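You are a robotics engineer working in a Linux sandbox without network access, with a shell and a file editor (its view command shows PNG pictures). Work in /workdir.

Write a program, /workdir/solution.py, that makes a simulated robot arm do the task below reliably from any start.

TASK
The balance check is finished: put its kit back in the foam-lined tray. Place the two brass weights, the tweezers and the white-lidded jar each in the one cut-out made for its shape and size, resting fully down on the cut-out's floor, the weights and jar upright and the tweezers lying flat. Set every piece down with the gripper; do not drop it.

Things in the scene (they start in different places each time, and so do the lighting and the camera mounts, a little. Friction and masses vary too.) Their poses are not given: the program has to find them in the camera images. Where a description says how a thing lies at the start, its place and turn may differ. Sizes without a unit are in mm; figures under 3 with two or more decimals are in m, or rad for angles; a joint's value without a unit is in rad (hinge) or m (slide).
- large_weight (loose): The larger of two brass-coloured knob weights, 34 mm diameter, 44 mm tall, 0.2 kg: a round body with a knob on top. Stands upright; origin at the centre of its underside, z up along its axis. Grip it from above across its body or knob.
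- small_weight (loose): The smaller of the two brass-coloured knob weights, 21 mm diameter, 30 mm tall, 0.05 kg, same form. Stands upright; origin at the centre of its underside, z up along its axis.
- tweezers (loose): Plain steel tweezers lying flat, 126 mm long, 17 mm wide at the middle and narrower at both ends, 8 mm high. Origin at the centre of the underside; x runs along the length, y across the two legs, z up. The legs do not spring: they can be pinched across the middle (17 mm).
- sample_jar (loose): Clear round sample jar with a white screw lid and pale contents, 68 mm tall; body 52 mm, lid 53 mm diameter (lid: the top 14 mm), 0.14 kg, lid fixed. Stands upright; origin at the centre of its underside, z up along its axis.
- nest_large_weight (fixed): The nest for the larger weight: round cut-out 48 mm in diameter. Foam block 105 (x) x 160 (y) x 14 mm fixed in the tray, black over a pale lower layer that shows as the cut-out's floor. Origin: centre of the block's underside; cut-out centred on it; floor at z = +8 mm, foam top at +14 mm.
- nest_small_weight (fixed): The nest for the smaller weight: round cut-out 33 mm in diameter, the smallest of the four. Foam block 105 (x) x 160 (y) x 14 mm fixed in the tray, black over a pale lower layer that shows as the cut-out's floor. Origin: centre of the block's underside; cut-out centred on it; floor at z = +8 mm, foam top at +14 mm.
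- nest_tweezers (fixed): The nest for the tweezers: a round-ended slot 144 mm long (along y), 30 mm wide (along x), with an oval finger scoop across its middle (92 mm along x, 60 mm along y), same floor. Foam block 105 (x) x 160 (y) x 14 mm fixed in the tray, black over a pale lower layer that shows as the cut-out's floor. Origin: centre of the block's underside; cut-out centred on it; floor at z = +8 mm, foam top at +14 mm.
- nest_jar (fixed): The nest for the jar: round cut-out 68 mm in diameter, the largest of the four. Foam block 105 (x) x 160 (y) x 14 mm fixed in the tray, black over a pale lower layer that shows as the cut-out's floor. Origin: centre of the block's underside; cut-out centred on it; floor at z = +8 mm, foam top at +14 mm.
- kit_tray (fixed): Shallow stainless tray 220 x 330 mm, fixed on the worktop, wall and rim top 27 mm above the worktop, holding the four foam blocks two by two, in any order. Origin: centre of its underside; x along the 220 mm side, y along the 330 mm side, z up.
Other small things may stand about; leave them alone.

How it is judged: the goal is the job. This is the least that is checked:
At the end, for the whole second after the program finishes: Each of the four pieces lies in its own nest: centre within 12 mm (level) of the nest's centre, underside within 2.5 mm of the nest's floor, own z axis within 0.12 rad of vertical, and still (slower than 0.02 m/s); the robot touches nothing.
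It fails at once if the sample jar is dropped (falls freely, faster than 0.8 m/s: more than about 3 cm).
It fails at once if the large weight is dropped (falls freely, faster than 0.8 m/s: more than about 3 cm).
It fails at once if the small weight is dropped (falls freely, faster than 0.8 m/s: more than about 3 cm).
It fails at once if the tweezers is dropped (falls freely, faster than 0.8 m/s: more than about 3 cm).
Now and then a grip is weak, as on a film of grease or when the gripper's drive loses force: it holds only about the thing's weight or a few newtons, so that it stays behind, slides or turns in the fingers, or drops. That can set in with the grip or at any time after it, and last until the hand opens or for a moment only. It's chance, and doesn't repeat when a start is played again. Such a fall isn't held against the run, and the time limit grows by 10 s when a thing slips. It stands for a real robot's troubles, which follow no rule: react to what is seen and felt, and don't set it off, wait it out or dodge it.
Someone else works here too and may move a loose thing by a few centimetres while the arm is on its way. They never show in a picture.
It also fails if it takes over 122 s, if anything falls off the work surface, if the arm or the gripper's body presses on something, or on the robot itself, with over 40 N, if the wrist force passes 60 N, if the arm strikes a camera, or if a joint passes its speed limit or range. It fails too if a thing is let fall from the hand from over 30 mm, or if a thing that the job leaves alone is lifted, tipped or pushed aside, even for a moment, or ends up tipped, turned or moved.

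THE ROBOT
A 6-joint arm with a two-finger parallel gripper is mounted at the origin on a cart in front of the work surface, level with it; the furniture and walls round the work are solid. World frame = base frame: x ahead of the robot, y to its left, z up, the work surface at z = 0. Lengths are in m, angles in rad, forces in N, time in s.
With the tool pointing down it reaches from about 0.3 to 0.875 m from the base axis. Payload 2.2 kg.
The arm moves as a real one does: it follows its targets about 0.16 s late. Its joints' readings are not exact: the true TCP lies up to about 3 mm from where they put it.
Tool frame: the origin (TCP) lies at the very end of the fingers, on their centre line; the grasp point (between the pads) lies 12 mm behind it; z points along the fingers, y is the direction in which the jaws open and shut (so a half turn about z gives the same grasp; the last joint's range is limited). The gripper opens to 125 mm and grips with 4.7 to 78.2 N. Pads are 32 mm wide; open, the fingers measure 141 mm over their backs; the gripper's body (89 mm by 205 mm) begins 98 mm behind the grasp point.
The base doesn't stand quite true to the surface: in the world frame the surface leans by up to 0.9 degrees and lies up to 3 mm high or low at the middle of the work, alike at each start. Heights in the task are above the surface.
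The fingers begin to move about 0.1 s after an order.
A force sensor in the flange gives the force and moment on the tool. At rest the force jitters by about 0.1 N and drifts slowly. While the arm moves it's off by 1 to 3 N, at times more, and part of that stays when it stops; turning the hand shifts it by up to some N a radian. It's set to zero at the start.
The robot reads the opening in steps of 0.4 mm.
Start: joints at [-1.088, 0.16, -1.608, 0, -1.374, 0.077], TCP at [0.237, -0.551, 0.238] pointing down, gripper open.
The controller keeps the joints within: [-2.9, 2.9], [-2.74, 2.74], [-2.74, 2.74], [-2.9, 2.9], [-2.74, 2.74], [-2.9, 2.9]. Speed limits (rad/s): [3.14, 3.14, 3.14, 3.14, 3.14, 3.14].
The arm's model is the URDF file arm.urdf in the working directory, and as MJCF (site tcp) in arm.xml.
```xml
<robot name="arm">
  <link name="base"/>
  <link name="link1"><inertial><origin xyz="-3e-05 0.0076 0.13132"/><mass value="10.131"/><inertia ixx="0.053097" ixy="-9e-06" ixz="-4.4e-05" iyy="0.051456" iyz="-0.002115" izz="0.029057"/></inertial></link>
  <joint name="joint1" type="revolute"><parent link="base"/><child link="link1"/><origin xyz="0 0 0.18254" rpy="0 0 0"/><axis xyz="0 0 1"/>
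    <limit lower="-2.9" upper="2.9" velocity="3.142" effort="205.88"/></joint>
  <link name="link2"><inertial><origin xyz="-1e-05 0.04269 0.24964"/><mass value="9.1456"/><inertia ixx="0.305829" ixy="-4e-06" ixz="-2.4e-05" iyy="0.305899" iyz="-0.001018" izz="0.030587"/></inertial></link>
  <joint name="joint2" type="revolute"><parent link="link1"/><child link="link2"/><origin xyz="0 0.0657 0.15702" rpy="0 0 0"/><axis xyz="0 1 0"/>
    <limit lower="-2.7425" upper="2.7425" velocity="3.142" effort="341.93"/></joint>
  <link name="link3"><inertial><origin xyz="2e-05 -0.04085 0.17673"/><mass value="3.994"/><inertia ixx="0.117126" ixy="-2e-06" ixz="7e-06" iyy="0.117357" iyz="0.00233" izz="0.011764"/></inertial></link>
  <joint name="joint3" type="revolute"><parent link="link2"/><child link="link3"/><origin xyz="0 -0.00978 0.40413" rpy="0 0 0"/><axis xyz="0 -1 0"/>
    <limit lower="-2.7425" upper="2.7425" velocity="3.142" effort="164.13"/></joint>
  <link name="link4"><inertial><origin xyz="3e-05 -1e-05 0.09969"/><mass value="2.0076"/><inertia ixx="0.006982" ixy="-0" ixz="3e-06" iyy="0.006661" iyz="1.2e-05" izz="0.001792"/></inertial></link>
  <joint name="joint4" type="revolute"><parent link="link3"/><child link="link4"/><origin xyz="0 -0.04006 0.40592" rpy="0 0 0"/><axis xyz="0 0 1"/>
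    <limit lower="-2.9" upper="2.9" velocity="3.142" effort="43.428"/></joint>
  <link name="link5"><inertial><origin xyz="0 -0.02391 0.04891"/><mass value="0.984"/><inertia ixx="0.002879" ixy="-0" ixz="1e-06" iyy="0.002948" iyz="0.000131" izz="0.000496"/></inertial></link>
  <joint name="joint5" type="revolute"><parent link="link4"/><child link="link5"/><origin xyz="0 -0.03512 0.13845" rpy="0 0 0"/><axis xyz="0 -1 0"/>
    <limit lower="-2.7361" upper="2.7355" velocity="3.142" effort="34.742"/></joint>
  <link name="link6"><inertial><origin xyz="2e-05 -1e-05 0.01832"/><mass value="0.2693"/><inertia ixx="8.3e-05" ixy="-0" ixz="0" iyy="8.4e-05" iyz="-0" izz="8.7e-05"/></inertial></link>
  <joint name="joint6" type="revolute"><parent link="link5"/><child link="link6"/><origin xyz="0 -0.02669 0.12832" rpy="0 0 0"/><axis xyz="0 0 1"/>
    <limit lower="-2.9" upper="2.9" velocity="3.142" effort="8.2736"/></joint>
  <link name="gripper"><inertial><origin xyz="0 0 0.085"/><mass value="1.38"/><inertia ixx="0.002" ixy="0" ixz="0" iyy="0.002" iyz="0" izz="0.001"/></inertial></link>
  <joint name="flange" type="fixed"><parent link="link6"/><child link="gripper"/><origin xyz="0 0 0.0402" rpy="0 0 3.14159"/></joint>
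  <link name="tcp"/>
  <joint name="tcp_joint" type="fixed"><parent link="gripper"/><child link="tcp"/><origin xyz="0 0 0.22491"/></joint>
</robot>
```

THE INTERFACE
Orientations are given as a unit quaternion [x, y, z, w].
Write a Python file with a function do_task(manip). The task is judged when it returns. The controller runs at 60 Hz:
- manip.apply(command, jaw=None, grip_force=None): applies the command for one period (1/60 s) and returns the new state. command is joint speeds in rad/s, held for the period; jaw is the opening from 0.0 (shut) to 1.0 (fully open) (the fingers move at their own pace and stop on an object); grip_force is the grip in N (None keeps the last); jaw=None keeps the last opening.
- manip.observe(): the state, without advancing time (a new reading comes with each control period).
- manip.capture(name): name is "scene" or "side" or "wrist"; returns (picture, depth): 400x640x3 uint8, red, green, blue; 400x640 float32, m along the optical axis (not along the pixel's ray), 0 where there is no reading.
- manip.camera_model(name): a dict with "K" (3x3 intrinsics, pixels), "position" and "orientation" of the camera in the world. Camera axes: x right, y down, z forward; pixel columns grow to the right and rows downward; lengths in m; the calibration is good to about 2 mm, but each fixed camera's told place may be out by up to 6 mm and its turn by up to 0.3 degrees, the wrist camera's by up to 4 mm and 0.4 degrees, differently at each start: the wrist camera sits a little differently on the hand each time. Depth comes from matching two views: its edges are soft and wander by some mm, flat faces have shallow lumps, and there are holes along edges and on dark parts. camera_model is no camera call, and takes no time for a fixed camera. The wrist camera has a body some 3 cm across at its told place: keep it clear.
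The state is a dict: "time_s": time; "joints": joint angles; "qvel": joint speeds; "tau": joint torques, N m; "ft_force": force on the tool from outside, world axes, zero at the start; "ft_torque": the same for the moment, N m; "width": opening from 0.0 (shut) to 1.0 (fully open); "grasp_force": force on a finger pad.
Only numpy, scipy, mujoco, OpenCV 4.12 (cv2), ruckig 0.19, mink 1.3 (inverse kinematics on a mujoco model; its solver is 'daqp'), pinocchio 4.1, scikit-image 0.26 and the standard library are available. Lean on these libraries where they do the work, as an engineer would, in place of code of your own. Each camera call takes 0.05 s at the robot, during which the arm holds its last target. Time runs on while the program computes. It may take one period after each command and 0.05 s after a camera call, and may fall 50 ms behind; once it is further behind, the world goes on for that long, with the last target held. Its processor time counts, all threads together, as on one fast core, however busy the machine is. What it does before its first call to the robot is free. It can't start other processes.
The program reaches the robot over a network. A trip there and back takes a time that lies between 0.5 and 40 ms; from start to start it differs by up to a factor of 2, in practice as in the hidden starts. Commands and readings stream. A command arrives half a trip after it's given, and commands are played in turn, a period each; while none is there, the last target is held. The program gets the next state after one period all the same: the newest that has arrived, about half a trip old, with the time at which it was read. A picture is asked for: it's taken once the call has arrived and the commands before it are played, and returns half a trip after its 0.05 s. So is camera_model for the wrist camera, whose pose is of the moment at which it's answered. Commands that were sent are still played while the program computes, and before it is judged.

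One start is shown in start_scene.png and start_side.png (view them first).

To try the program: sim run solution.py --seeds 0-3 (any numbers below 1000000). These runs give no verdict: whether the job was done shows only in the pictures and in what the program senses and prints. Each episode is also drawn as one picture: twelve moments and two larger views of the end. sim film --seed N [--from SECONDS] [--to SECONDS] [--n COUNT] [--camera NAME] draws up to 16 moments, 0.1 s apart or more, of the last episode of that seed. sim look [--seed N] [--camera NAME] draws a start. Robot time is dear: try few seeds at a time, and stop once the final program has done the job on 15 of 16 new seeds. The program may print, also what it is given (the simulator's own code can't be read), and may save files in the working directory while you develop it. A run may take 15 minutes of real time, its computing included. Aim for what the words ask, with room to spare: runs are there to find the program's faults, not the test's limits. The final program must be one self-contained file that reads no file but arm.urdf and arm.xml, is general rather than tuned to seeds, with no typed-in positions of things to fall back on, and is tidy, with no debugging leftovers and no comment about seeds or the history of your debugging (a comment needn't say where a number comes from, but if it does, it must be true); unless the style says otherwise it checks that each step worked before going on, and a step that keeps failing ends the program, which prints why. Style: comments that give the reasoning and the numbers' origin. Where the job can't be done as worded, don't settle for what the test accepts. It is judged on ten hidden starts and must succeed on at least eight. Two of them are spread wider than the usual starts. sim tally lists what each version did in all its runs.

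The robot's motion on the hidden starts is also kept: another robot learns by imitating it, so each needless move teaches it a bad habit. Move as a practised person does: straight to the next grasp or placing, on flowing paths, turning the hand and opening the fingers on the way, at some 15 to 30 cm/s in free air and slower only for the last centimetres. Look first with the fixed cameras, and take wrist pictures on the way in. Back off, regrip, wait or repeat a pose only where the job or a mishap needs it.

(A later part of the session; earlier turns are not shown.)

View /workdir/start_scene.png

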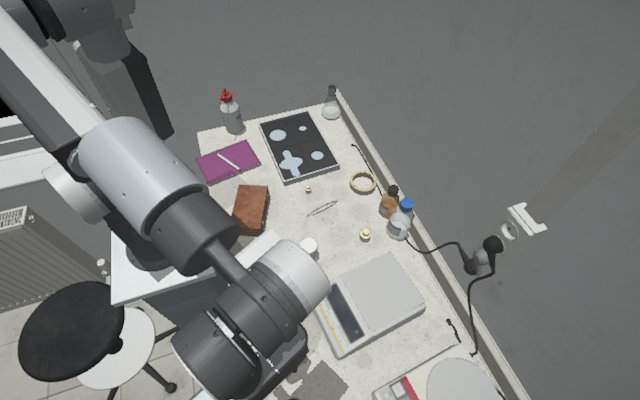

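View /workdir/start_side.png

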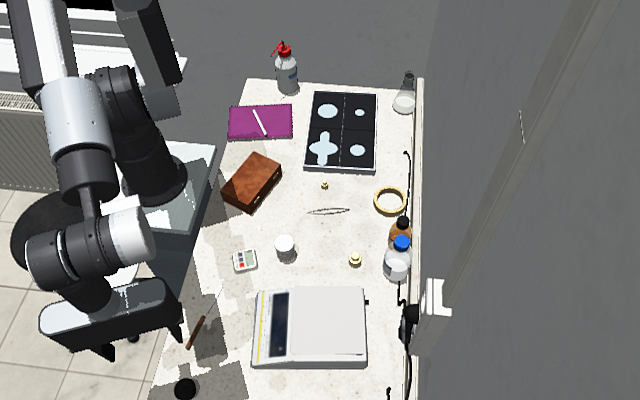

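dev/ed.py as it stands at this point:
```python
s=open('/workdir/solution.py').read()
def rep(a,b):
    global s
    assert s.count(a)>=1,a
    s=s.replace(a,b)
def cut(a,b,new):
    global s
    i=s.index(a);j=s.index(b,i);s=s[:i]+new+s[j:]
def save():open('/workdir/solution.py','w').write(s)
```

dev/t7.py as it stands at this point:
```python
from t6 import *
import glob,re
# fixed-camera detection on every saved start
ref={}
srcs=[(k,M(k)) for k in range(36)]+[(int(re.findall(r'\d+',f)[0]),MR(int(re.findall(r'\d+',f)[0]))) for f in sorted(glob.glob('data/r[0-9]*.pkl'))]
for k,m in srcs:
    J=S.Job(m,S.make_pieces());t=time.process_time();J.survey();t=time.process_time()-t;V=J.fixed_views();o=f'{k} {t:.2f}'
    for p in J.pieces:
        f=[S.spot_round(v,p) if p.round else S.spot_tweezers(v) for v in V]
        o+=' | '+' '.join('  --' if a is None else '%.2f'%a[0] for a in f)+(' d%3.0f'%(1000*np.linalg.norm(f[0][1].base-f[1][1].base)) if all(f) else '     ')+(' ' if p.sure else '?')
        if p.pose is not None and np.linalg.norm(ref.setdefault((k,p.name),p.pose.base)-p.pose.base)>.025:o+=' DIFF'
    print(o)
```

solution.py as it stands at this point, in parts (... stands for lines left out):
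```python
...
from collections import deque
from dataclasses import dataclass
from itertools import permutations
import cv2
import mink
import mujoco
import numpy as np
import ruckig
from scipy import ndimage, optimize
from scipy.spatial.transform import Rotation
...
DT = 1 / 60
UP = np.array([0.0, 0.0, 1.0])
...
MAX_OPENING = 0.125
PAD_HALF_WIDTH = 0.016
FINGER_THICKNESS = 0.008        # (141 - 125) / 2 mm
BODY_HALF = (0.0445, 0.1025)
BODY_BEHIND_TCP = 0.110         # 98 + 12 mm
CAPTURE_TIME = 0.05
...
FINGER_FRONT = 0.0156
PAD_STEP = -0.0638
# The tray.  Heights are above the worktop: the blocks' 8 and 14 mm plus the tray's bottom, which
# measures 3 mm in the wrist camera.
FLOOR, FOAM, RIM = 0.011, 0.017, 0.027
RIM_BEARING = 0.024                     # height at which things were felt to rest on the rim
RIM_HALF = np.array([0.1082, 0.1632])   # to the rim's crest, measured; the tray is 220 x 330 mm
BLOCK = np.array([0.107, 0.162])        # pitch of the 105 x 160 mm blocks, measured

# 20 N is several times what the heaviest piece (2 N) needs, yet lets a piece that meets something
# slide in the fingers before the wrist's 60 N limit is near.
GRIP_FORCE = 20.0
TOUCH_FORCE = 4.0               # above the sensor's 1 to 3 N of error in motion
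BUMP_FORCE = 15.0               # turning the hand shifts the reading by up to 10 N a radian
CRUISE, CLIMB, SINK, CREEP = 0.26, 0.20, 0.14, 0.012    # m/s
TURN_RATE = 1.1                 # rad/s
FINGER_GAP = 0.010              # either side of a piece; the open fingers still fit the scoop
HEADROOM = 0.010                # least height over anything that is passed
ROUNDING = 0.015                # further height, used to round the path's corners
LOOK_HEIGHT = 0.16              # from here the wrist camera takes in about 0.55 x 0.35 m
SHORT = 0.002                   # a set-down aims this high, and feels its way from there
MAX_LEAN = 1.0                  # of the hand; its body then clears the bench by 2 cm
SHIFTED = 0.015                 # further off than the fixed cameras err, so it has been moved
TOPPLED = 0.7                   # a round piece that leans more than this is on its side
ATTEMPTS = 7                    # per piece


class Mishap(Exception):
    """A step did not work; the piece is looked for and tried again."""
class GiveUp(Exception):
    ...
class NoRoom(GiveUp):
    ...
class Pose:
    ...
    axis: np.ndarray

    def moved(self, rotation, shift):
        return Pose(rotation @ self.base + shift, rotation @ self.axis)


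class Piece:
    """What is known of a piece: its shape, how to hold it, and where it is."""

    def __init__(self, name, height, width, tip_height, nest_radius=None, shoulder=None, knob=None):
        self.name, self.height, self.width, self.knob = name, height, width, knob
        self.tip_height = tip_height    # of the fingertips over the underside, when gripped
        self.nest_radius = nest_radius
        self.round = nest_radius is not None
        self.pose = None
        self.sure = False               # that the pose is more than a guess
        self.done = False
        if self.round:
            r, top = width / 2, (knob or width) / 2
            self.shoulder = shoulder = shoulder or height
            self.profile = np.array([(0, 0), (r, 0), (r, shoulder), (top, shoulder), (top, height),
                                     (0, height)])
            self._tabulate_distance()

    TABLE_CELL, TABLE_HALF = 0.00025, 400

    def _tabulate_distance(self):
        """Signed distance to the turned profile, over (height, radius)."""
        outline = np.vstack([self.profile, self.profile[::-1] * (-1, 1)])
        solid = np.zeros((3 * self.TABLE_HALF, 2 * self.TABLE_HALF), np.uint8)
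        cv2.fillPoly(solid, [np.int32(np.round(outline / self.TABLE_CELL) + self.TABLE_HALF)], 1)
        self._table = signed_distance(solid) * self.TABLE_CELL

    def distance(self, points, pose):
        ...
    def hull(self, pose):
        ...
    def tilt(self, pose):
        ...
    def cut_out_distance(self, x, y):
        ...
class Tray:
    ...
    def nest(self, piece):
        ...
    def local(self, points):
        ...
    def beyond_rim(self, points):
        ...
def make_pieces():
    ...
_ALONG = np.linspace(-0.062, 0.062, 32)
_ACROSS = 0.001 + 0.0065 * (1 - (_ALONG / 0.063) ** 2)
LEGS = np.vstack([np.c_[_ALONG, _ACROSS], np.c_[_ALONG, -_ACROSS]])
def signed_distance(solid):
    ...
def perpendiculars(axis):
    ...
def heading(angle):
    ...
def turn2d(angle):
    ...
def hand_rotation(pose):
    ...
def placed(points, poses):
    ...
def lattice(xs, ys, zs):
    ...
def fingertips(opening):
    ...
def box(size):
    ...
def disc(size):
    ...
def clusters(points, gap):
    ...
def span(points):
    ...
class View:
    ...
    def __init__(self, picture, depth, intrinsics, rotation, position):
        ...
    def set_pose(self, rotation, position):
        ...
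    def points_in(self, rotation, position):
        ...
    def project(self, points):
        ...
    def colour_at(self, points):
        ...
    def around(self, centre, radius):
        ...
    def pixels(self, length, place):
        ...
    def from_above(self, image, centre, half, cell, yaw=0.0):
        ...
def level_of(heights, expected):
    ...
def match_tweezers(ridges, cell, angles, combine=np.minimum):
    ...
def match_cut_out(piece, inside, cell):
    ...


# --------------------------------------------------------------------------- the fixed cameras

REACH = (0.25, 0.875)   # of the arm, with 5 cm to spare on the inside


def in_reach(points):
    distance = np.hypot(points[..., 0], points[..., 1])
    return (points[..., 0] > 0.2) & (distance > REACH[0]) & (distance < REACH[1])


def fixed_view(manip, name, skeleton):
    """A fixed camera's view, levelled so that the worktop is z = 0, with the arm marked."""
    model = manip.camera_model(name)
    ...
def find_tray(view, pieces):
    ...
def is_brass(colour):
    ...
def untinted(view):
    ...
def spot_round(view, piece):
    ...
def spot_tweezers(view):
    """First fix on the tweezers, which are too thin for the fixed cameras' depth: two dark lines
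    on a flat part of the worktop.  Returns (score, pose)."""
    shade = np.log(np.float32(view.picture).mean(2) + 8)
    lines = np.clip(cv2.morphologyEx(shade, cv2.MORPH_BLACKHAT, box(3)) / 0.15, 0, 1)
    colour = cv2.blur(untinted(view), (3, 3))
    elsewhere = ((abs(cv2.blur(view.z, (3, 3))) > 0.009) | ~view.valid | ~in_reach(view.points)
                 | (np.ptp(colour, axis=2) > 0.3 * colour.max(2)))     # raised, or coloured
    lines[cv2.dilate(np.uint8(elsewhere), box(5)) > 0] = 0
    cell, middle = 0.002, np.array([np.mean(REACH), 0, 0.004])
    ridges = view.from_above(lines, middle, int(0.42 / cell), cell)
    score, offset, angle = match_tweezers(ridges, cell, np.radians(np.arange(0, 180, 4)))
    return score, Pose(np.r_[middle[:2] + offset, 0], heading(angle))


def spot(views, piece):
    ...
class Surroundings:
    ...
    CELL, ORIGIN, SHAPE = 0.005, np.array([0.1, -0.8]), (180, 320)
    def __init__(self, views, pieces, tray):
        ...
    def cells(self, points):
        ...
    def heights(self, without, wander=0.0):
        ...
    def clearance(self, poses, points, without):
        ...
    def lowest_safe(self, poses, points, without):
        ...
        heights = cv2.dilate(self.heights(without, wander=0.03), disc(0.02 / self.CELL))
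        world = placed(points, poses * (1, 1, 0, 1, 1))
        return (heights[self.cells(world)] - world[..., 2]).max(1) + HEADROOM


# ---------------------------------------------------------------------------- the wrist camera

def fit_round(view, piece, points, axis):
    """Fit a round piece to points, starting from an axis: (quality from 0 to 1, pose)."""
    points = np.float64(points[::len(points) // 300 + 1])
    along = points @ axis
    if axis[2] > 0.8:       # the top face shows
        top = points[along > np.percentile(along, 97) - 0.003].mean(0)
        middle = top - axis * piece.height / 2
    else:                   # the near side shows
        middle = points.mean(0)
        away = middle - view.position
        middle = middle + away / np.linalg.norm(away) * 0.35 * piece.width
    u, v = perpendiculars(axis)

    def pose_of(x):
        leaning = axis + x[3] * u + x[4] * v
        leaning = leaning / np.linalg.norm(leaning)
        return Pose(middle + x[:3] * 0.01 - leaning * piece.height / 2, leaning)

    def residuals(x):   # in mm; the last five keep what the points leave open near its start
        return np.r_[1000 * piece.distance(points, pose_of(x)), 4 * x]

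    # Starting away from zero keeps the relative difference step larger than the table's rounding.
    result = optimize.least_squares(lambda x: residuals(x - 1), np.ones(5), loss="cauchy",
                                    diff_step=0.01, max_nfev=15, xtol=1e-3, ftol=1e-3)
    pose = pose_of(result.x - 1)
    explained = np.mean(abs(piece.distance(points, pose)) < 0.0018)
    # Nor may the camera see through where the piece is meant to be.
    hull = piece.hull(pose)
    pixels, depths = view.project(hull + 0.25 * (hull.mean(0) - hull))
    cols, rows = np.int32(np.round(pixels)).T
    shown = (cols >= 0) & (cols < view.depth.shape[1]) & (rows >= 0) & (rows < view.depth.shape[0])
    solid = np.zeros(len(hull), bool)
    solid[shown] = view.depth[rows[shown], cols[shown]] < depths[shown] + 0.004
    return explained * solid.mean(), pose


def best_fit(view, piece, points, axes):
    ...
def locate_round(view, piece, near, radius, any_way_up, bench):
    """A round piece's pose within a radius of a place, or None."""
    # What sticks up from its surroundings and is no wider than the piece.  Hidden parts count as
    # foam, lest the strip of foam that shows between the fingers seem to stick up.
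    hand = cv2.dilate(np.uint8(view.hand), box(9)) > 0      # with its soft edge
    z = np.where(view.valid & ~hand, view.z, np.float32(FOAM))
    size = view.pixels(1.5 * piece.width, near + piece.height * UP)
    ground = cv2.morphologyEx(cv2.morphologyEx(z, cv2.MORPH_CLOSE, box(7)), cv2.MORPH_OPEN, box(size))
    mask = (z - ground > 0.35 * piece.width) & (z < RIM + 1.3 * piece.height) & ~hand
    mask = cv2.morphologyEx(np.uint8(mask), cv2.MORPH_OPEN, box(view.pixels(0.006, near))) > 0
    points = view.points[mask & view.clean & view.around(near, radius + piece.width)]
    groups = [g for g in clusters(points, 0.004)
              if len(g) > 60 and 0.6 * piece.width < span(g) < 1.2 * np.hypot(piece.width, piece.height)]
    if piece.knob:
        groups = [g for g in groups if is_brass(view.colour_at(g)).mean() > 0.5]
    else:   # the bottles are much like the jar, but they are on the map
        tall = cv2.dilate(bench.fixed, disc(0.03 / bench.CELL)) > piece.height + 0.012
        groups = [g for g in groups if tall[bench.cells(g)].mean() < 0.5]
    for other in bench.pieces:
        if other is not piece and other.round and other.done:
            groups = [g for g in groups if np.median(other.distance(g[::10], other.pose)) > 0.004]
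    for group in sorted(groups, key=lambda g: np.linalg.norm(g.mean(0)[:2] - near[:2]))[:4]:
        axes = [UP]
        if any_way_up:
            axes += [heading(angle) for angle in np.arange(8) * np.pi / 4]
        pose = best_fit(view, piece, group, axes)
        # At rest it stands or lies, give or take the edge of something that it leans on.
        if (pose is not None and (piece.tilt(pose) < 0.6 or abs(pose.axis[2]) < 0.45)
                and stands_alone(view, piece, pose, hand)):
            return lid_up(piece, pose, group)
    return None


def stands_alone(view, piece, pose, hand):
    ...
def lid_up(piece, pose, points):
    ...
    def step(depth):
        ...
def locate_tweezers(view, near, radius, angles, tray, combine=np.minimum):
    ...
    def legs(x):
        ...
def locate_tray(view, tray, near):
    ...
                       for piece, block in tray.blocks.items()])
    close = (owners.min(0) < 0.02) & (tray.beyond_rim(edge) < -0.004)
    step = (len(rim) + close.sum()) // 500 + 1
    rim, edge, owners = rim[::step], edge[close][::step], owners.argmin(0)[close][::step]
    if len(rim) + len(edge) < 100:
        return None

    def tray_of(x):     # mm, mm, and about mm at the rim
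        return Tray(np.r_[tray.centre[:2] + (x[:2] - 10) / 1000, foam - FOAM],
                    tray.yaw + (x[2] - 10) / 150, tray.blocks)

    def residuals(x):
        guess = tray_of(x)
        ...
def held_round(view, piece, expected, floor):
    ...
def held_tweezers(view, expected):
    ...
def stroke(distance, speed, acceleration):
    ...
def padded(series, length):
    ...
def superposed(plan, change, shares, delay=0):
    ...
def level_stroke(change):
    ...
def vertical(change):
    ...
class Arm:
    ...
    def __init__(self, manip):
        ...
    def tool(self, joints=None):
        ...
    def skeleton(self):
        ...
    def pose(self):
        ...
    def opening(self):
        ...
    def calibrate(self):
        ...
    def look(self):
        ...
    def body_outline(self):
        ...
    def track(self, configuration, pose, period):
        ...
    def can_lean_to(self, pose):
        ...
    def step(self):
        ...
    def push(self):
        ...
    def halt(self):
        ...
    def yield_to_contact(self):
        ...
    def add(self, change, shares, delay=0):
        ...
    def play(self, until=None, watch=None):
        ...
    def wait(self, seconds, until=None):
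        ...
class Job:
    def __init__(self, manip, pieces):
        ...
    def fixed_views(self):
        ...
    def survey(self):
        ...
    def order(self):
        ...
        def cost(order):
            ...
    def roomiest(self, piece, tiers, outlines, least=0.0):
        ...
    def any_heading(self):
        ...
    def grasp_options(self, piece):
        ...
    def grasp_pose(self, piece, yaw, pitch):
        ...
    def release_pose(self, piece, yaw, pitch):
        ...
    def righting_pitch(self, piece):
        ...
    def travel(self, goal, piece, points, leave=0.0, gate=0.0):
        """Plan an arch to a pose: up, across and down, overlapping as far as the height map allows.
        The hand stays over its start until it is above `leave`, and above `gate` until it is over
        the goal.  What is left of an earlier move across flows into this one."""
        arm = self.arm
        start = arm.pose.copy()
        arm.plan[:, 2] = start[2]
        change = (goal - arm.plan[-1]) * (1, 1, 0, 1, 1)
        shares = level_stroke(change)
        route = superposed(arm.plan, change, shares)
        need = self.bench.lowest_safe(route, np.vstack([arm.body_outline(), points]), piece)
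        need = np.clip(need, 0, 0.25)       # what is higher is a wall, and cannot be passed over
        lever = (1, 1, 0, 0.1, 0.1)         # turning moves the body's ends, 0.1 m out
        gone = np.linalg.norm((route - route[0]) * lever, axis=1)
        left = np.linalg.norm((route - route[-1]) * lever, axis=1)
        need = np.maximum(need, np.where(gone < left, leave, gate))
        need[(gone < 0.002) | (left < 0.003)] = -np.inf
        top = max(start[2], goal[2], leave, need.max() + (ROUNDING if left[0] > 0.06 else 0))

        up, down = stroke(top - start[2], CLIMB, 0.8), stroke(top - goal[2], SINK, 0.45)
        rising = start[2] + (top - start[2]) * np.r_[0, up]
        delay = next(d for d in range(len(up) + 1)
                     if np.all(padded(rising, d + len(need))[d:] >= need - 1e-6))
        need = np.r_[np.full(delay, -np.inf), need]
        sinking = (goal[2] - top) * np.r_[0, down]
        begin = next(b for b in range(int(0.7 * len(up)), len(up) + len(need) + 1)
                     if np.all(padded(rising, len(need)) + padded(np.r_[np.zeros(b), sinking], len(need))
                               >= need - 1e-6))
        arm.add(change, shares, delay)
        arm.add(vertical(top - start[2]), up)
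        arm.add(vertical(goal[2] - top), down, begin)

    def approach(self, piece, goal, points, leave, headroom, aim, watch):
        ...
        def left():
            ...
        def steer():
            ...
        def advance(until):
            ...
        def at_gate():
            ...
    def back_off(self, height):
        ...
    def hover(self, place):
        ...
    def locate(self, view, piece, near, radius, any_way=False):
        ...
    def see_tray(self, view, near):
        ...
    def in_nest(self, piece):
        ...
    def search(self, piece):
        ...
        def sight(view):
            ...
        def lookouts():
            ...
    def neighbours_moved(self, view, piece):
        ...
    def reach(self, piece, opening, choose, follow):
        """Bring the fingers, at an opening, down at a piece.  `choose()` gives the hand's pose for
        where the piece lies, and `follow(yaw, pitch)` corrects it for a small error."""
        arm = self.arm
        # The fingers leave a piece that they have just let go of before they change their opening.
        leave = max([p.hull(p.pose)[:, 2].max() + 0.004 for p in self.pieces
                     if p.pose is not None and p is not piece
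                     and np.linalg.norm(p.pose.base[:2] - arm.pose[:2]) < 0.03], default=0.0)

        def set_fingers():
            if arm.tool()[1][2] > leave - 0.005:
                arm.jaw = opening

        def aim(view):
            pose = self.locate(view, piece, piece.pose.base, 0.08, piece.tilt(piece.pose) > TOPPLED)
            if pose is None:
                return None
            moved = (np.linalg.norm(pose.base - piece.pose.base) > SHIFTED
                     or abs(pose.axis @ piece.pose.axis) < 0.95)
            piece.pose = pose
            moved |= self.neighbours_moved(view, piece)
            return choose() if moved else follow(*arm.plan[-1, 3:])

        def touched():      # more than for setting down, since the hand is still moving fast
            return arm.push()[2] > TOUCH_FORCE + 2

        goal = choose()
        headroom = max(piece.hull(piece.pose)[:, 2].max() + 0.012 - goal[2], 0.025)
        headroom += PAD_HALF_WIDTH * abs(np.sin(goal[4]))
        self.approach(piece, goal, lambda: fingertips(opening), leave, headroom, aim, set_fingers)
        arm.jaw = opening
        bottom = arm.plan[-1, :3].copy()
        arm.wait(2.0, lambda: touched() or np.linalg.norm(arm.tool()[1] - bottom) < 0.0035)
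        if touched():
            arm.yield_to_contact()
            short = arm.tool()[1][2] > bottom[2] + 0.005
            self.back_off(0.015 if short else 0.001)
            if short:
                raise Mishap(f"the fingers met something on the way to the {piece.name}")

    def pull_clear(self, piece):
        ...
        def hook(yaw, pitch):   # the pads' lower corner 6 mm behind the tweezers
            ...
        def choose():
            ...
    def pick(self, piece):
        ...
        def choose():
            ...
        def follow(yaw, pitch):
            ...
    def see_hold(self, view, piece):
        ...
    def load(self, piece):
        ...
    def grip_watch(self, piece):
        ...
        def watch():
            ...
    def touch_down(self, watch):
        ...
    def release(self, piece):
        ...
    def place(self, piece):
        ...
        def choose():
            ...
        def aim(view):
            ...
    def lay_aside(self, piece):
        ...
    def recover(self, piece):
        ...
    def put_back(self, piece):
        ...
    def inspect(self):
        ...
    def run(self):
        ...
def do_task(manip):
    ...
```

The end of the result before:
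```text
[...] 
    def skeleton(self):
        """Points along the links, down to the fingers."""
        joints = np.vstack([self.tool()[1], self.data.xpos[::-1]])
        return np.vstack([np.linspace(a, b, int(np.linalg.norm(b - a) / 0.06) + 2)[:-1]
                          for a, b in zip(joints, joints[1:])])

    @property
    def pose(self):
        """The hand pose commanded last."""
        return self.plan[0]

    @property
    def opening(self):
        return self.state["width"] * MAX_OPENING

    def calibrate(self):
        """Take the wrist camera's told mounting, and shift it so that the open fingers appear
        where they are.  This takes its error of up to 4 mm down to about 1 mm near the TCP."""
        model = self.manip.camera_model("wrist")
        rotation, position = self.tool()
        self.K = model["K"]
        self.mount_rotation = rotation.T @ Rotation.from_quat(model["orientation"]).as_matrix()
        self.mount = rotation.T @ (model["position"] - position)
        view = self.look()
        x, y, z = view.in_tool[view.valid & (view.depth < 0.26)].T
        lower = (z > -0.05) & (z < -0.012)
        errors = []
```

```bash
cd /workdir; awk 'length>100{print NR": "$0}' solution.py; sed -n '901,1030p' solution.py; grep -n "def " solution.py | awk -F: '{print $3 $2}' | sort | uniq -d
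```

```text
146:         return np.minimum(slot, (scale - 1) * scale / (np.hypot(x / 0.046 ** 2, y / 0.030 ** 2) + 1e-9))
620:     ground = cv2.morphologyEx(cv2.morphologyEx(z, cv2.MORPH_CLOSE, box(7)), cv2.MORPH_OPEN, box(size))
625:               if len(g) > 60 and 0.6 * piece.width < span(g) < 1.2 * np.hypot(piece.width, piece.height)]
786:     return best_fit(view, piece, nearest, [Rotation.from_rotvec(jaw_axis * turn).apply(expected.axis)
797:     slides, turns = (a.ravel() for a in np.meshgrid(np.arange(-10, 11) * 0.002, np.arange(-20, 21) * 0.05))
806:     scores = ndimage.map_coordinates(lines, pixels.T[::-1], order=0).reshape(len(turns), -1) @ weights
807:     best = np.argmax(scores - 0.1 * abs(turns) - 2 * abs(slides))      # a change has to earn its place
920:         rotation, position = self.tool(before["joints"] + share * (after["joints"] - before["joints"]))
1071:                     + 150 * np.maximum(0.02 - gaps, 0).sum(0) + 500 * np.maximum(0.008 - gaps[0], 0))
1091:         elif piece.tilt(piece.pose) < TOPPLED:      # leaning swings the body clear of a tall neighbour
1093:             if piece.tilt(piece.pose) > 0.2:        # on an edge: pads across the tilt would jam on it
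1096:             # Half the quarter turn that stands it up is taken before the grip.  Where the hand cannot
1104:         """Hand pose on a piece.  When the hand leans, a corner of the pads is their lowest point."""
1115:         poses = np.array([np.r_[base + s * axis + piece.tip_height * UP, yaw, pitch] for s in shifts])
1160:                      if np.all(padded(rising, len(need)) + padded(np.r_[np.zeros(b), sinking], len(need))
1217:         """Bring the wrist camera over a place and take a picture, the fingers opened out of its way."""
1363:             options = [hook(np.arctan2(way[1], way[0]) + k * np.pi, lean * (-1) ** k) for k in (-1, 0, 1)]
1408:         pose = held_round(view, piece, expected, beneath) if piece.round else held_tweezers(view, expected)
1435:             weak |= arm.state["grasp_force"] < GRIP_FORCE - 2 and now > start + 0.15    # it rings first
1444:         """Finish a descent, which ends a little short, by creeping on until the support is felt.  Returns
1471:             return self.roomiest(piece, [options], [arm.body_outline()], 0.0 if piece.round else -0.008)
        for side in (1, -1):
            out = y * side
            pad = np.median(out[lower & (out > 0.05) & (abs(x) < 0.008)])
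            front = np.median(x[lower & (abs(out - pad - 0.005) < 0.002) & (x > 0)])
            step = np.median(z[(abs(out - pad - 0.0015) < 0.0007) & (abs(z - PAD_STEP) < 0.008)
                               & (abs(x - front + PAD_HALF_WIDTH) < 0.011)])
            errors.append((front - FINGER_FRONT, side * pad, step - PAD_STEP))
        error = np.mean(errors, axis=0)
        if np.all(abs(error) < 0.008):
            self.mount = self.mount - error
        else:
            print("The wrist camera does not show the fingers clearly; using its told place.")

    def look(self):
        """A wrist picture, posed for the moment at which it was taken: the call's beginning."""
        before = self.manip.observe()
        picture, depth = self.manip.capture("wrist")
        self.state = after = self.manip.observe()
        share = np.clip(1 - CAPTURE_TIME / max(after["time_s"] - before["time_s"], DT), 0, 1)
        rotation, position = self.tool(before["joints"] + share * (after["joints"] - before["joints"]))
        view = View(picture, depth, self.K, rotation @ self.mount_rotation,
                    position + rotation @ self.mount)
        view.tool_rotation, view.tool_position = rotation, position
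        view.in_tool = view.points_in(self.mount_rotation, self.mount)
        x, y, z = cv2.split(view.in_tool)
        pads = [state["width"] * MAX_OPENING / 2 for state in (before, after)]
        fingers = ((z < 0.004) & (abs(x) < PAD_HALF_WIDTH + 0.005)
                   & (abs(y) > min(pads) - 0.002) & (abs(y) < max(pads) + 0.016))
        view.hand = view.valid & (fingers | (z < -0.085))
        return view

    def body_outline(self):
        """Tool-frame points on the undersides of the gripper's body, the camera and the wrist."""
        half_x, half_y = BODY_HALF
        # The body is entered 1 cm low, since thin tall things read short in the depth.
        body = lattice(np.linspace(-half_x, half_x, 7), np.linspace(-half_y, half_y, 15),
                       [0.010 - BODY_BEHIND_TCP])
        camera = self.mount + lattice([-0.02, 0, 0.02], [-0.02, 0, 0.02], [0.025])
        wrist = lattice([-0.07, 0, 0.07], [-0.07, 0, 0.07], [-0.26, -0.33, -0.40, -0.46])
        return np.vstack([body, camera, wrist])

    def track(self, configuration, pose, period):
        """Move a joint configuration towards a hand pose for one period; returns the speeds."""
        self.task.set_target(mink.SE3.from_rotation_and_translation(
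            mink.SO3.from_matrix(hand_rotation(pose)), pose[:3]))
        speeds = mink.solve_ik(configuration, [self.task], period, "daqp", 1e-6, limits=self.limits)
        configuration.integrate_inplace(speeds, period)
        return speeds

    def can_lean_to(self, pose):
        """Whether the joints get to a pose with the wrist well bent all the way.  Leaning towards
        the base straightens it, and near straight its other two joints would have to race."""
        trial = mink.Configuration(self.model, self.target.q)
        for share in np.minimum(np.arange(1, 11) / 8, 1):
            self.track(trial, self.pose + share * (pose - self.pose), 1.0)
            if abs(trial.q[4]) < 0.4:
                return False
        return np.linalg.norm(self.task.compute_error(trial)) < 0.002

    def step(self):
        if len(self.plan) > 1:
            self.plan = self.plan[1:]
        speeds = self.track(self.target, self.pose, DT)
        self.state = self.manip.apply(speeds, jaw=self.jaw / MAX_OPENING, grip_force=GRIP_FORCE)
        self.forces.append(self.state["ft_force"])

    def push(self):
        """The force that has come on in the last 0.3 s or so; the sensor's offset wanders."""
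        forces = np.array(self.forces)
        return forces[-2:].mean(0) - np.median(forces[:12], axis=0)

    def halt(self):
        """Drop the rest of the plan; the lagging arm coasts to the pose commanded last."""
        self.plan = self.plan[:1]

    def yield_to_contact(self):
        """Take the target back to where the hand is, so that it stops pressing."""
        back = np.r_[self.tool()[1] - self.pose[:3], 0, 0]
        self.plan = superposed(self.plan[:1], back, np.array([0.5, 0.8, 1.0]))

    def add(self, change, shares, delay=0):
        self.plan = superposed(self.plan, change, shares, delay)

    def play(self, until=None, watch=None):
        """Follow the plan to its end, or until a condition holds; says whether it held."""
        while not (until and until()):
            if len(self.plan) == 1:
                return False
            self.step()
            if np.linalg.norm(self.push()) > BUMP_FORCE:
                self.yield_to_contact()
                while len(self.plan) > 1:
                    self.step()
                self.forces.clear()
                raise Mishap("the hand bumped into something")
            if watch:
                watch()
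        return True

    def wait(self, seconds, until=None):
        """Go on for at most so long, with the plan or at its end; says whether `until` held."""
        for _ in range(round(seconds / DT)):
            self.step()
            if until and until():
                return True
        return False


# ------------------------------------------------------------------------------------- the job

class Job:
    def __init__(self, manip, pieces):
        self.manip, self.pieces = manip, pieces
        self.arm = Arm(manip)
        self.hold = None    # the held piece's pose in the tool frame
        self.stopped_short = False  # with this hold
        self.tray_seen = False      # by the wrist camera

    def fixed_views(self):
        skeleton = self.arm.skeleton()
        return [fixed_view(self.manip, name, skeleton) for name in ("side", "scene")]

    def survey(self):
        views = self.fixed_views()
        self.tray = find_tray(views[0], self.pieces) or find_tray(views[1], self.pieces)
        if self.tray is None:
            raise GiveUp("neither fixed camera shows the tray with its four cut-outs")
        for piece in self.pieces:
            piece.pose, piece.sure = spot(views, piece)
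        self.bench = Surroundings(views, self.pieces, self.tray)
        def aim(view)
        def choose()
```

```bash
cd /workdir; cat > dev/e1.py <<'E'
from ed import *
rep('''        return np.minimum(slot, (scale - 1) * scale / (np.hypot(x / 0.046 ** 2, y / 0.030 ** 2) + 1e-9))
''','''        slope = np.hypot(x / 0.046 ** 2, y / 0.030 ** 2) / scale + 1e-9
        return np.minimum(slot, (scale - 1) / slope)
''')
rep('''    ground = cv2.morphologyEx(cv2.morphologyEx(z, cv2.MORPH_CLOSE, box(7)), cv2.MORPH_OPEN, box(size))
''','''    filled = cv2.morphologyEx(z, cv2.MORPH_CLOSE, box(7))
    ground = cv2.morphologyEx(filled, cv2.MORPH_OPEN, box(size))
''')
rep('''    groups = [g for g in clusters(points, 0.004)
              if len(g) > 60 and 0.6 * piece.width < span(g) < 1.2 * np.hypot(piece.width, piece.height)]
''','''    diagonal = np.hypot(piece.width, piece.height)
    groups = [g for g in clusters(points, 0.004)
              if len(g) > 60 and 0.6 * piece.width < span(g) < 1.2 * diagonal]
''')
rep('''    return best_fit(view, piece, nearest, [Rotation.from_rotvec(jaw_axis * turn).apply(expected.axis)
                                           for turn in (0, 0.6, -0.6, 1.2, -1.2)])
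''','''    turns = Rotation.from_rotvec(np.outer((0, 0.6, -0.6, 1.2, -1.2), jaw_axis))
    return best_fit(view, piece, nearest, turns.apply(expected.axis))
''')
rep('''    slides, turns = (a.ravel() for a in np.meshgrid(np.arange(-10, 11) * 0.002, np.arange(-20, 21) * 0.05))
''','''    slides, turns, _ = lattice(np.arange(-10, 11) * 0.002, np.arange(-20, 21) * 0.05, [0]).T
''')
rep('''    scores = ndimage.map_coordinates(lines, pixels.T[::-1], order=0).reshape(len(turns), -1) @ weights
    best = np.argmax(scores - 0.1 * abs(turns) - 2 * abs(slides))      # a change has to earn its place
''','''    samples = ndimage.map_coordinates(lines, pixels.T[::-1], order=0)
    scores = samples.reshape(len(turns), -1) @ weights
    best = np.argmax(scores - 0.1 * abs(turns) - 2 * abs(slides))   # in doubt, nothing has changed
''')
cut('''        rotation, position = self.tool(before["joints"] + share''',"    def body_outline",'''        joints = before["joints"] + share * (after["joints"] - before["joints"])
        return WristView(picture, depth, self.K, (self.mount_rotation, self.mount),
                         self.tool(joints), [s["width"] * MAX_OPENING for s in (before, after)])

''')
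rep('''def fit_round(view''','''class WristView(View):
    """A wrist picture, with its points also in the tool frame and the hand itself marked."""

    def __init__(self, picture, depth, intrinsics, mount, tool, openings):
        self.tool_rotation, self.tool_position = tool
        super().__init__(picture, depth, intrinsics, self.tool_rotation @ mount[0],
                         self.tool_position + self.tool_rotation @ mount[1])
        self.in_tool = self.points_in(*mount)
        x, y, z = cv2.split(self.in_tool)
        fingers = ((z < 0.004) & (abs(x) < PAD_HALF_WIDTH + 0.005)
                   & (abs(y) > min(openings) / 2 - 0.002) & (abs(y) < max(openings) / 2 + 0.016))
        self.hand = self.valid & (fingers | (z < -0.085))     # nothing held reaches up that far


def fit_round(view''')
rep('''                    + 150 * np.maximum(0.02 - gaps, 0).sum(0) + 500 * np.maximum(0.008 - gaps[0], 0))
''','''                    + 150 * np.maximum(0.02 - gaps, 0).sum(0)   # 1 cm of room is worth 1.5 rad
                    + 500 * np.maximum(0.008 - gaps[0], 0))
''')
rep("TOPPLED:      # leaning swings the body clear of a tall neighbour\n","TOPPLED:\n            # Leaning swings the hand's body clear of a tall neighbour.\n")
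rep("> 0.2:        # on an edge: pads across the tilt would jam on it","> 0.2:    # on an edge; pads across the tilt would jam")
rep("Where the hand cannot\n            # lean that way,","Where the hand\n            # cannot lean that way,")
rep("When the hand leans, a corner of the pads is their lowest point.","When the hand leans, the pads' lowest point is a corner.")
rep('''        poses = np.array([np.r_[base + s * axis + piece.tip_height * UP, yaw, pitch] for s in shifts])
''','''        middle = base + piece.tip_height * UP
        poses = np.array([np.r_[middle + shift * axis, yaw, pitch] for shift in shifts])
''')
rep('''        begin = next(b for b in range(int(0.7 * len(up)), len(up) + len(need) + 1)
                     if np.all(padded(rising, len(need)) + padded(np.r_[np.zeros(b), sinking], len(need))
                               >= need - 1e-6))
''','''        spare = padded(rising, len(need)) - need + 1e-6
        begin = next(b for b in range(int(0.7 * len(up)), len(up) + len(need) + 1)
                     if np.all(spare + padded(np.r_[np.zeros(b), sinking], len(need)) >= 0))
''')
rep("Bring the wrist camera over a place and take a picture, the fingers opened out of its way.","Take a wrist picture from above a place, with the fingers opened out of its way.")
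rep('''            options = [hook(np.arctan2(way[1], way[0]) + k * np.pi, lean * (-1) ** k) for k in (-1, 0, 1)]
''','''            yaw = np.arctan2(way[1], way[0])
            options = [hook(yaw, lean), hook(yaw - np.pi, -lean), hook(yaw + np.pi, -lean)]
''')
rep('''        pose = held_round(view, piece, expected, beneath) if piece.round else held_tweezers(view, expected)
''','''        pose = (held_round(view, piece, expected, beneath) if piece.round
                else held_tweezers(view, expected))
''')
rep('''            weak |= arm.state["grasp_force"] < GRIP_FORCE - 2 and now > start + 0.15    # it rings first
''','''            settled = now > start + 0.15    # the force rings just after the grip
            weak |= settled and arm.state["grasp_force"] < GRIP_FORCE - 2
''')
rep('''until the support is felt.  Returns
        how far''','''until the support is felt.
        Returns how far''')
rep('''            return self.roomiest(piece, [options], [arm.body_outline()], 0.0 if piece.round else -0.008)
''','''            least = 0.0 if piece.round else -0.008
            return self.roomiest(piece, [options], [arm.body_outline()], least)
''')
rep('''# 20 N is several times what the heaviest piece (2 N) needs, yet lets a piece that meets something
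# slide in the fingers before the wrist's 60 N limit is near.
GRIP_FORCE = 20.0
''','''GRIP_FORCE = 20.0               # ten times the heaviest piece's weight
''')
rep("# further off than the fixed cameras err, so it has been moved","# beyond the fixed cameras' usual error: the grasp is chosen anew")
rep("int(0.42 / cell)","int(0.47 / cell)")
rep('''def in_reach(points):
''','''def in_reach(points):
    """Within the arm's reach and in front of its own cart."""
''')
rep('''        # The fingers leave a piece that they have just let go of before they change their opening.
        leave = max([p.hull(p.pose)[:, 2].max() + 0.004 for p in self.pieces
                     if p.pose is not None and p is not piece
                     and np.linalg.norm(p.pose.base[:2] - arm.pose[:2]) < 0.03], default=0.0)
''','''        # The fingers rise clear of a piece between them before they move across or change opening.
        leave = max([p.hull(p.pose)[:, 2].max() + 0.004 for p in self.pieces if p.pose is not None
                     and np.linalg.norm(p.pose.base[:2] - arm.pose[:2]) < 0.045], default=0.0)
''')
rep('''        self.hold = None    # the held piece's pose in the tool frame
        self.stopped_short = False  # with this hold
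        self.tray_seen = False      # by the wrist camera
''','''        self.tray = self.bench = None
        self.starts = []            # where the pieces stood, so known to be bare worktop
        self.tray_seen = False      # by the wrist camera
        self.hold = None            # the held piece's pose in the tool frame
        self.stopped_short = False  # whether a set-down with this hold has ended too high
''')
rep('''    TABLE_CELL, TABLE_HALF = 0.00025, 400

    def _tab''','''    def _tab''')
rep('''and where it is."""

    def __init__''','''and where it is."""

    TABLE_CELL, TABLE_HALF = 0.00025, 400   # the distance table reaches 0.1 m beyond the piece

    def __init__''')
rep("# the distance table reaches 0.1 m beyond the piece","# the distance table reaches 0.1 m from the axis")
rep("        self.done = False\n","        self.done = False               # seen to sit in its nest\n")
rep("    def tray_of(x):     # mm, mm, and about mm at the rim","    def tray_of(x):     # x, y and turn, each as about mm at the rim, counted from 10 for the solver")
save()
E
(cd dev; python e1.py); awk 'length>100{print NR": "$0}' solution.py; python dev/t7.py | grep -E "DIFF|\?"; md5sum solution.py; sim run solution.py --seeds 200-207
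```

```text
cce6e8351cd093a3db14d4b78054ca9f  solution.py
seed 200: ran (1.94 s, 0.44 s of it while the program computed)
  peaks (forces smoothed over 0.04 s; joint_speed as a share of its limit): {'wrist_N': 0.16, 'joint_speed': 0.0}
  printed:
    Stopped: the tweezers can be neither gripped nor pulled clear.
seed 201: ran (29.27 s, 0.47 s of it while the program computed)
  peaks (forces smoothed over 0.04 s; joint_speed as a share of its limit): {'wrist_N': 10.95, 'joint_speed': 0.23}
  printed:
    All four pieces are in their nests.
seed 202: ran (28.25 s, 0.48 s of it while the program computed)
  peaks (forces smoothed over 0.04 s; joint_speed as a share of its limit): {'wrist_N': 8.68, 'joint_speed': 0.47}
  printed:
    All four pieces are in their nests.
seed 203: ran (26.71 s, 0.88 s of it while the program computed)
  peaks (forces smoothed over 0.04 s; joint_speed as a share of its limit): {'wrist_N': 9.02, 'joint_speed': 0.43}; upsets: ['sample_jar was moved 23 mm at 2.6 s']
  printed:
    All four pieces are in their nests.
seed 204: ran (27.17 s, 0.63 s of it while the program computed)
  peaks (forces smoothed over 0.04 s; joint_speed as a share of its limit): {'wrist_N': 10.82, 'joint_speed': 0.4}
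  printed:
    All four pieces are in their nests.
seed 205: ran (28.71 s, 1.17 s of it while the program computed)
  peaks (forces smoothed over 0.04 s; joint_speed as a share of its limit): {'wrist_N': 9.76, 'joint_speed': 0.24}; upsets: ['sample_jar was moved 21 mm at 2.7 s']
  printed:
    All four pieces are in their nests.
seed 206: ran (29.84 s, 0.67 s of it while the program computed)
  peaks (forces smoothed over 0.04 s; joint_speed as a share of its limit): {'wrist_N': 9.46, 'joint_speed': 0.45}; upsets: ['sample_jar was moved 22 mm at 4.7 s']
  printed:
    20.8 s: the small weight is not seen to sit in its nest
    All four pieces are in their nests.
seed 207: ran (28.43 s, 0.57 s of it while the program computed)
  peaks (forces smoothed over 0.04 s; joint_speed as a share of its limit): {'wrist_N': 9.11, 'joint_speed': 0.17}; upsets: ['sample_jar was moved 16 mm at 2.3 s']
  printed:
    All four pieces are in their nests.
seed 201 drawn, picture: /workdir/pics/film_64_201.png
seed 202 drawn, picture: /workdir/pics/film_64_202.png
seed 203 drawn, picture: /workdir/pics/film_64_203.png
seed 204 drawn, picture: /workdir/pics/film_64_204.png
seed 205 drawn, picture: /workdir/pics/film_64_205.png
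seed 206 drawn, picture: /workdir/pics/film_64_206.png
seed 207 drawn, picture: /workdir/pics/film_64_207.png
8 run
```

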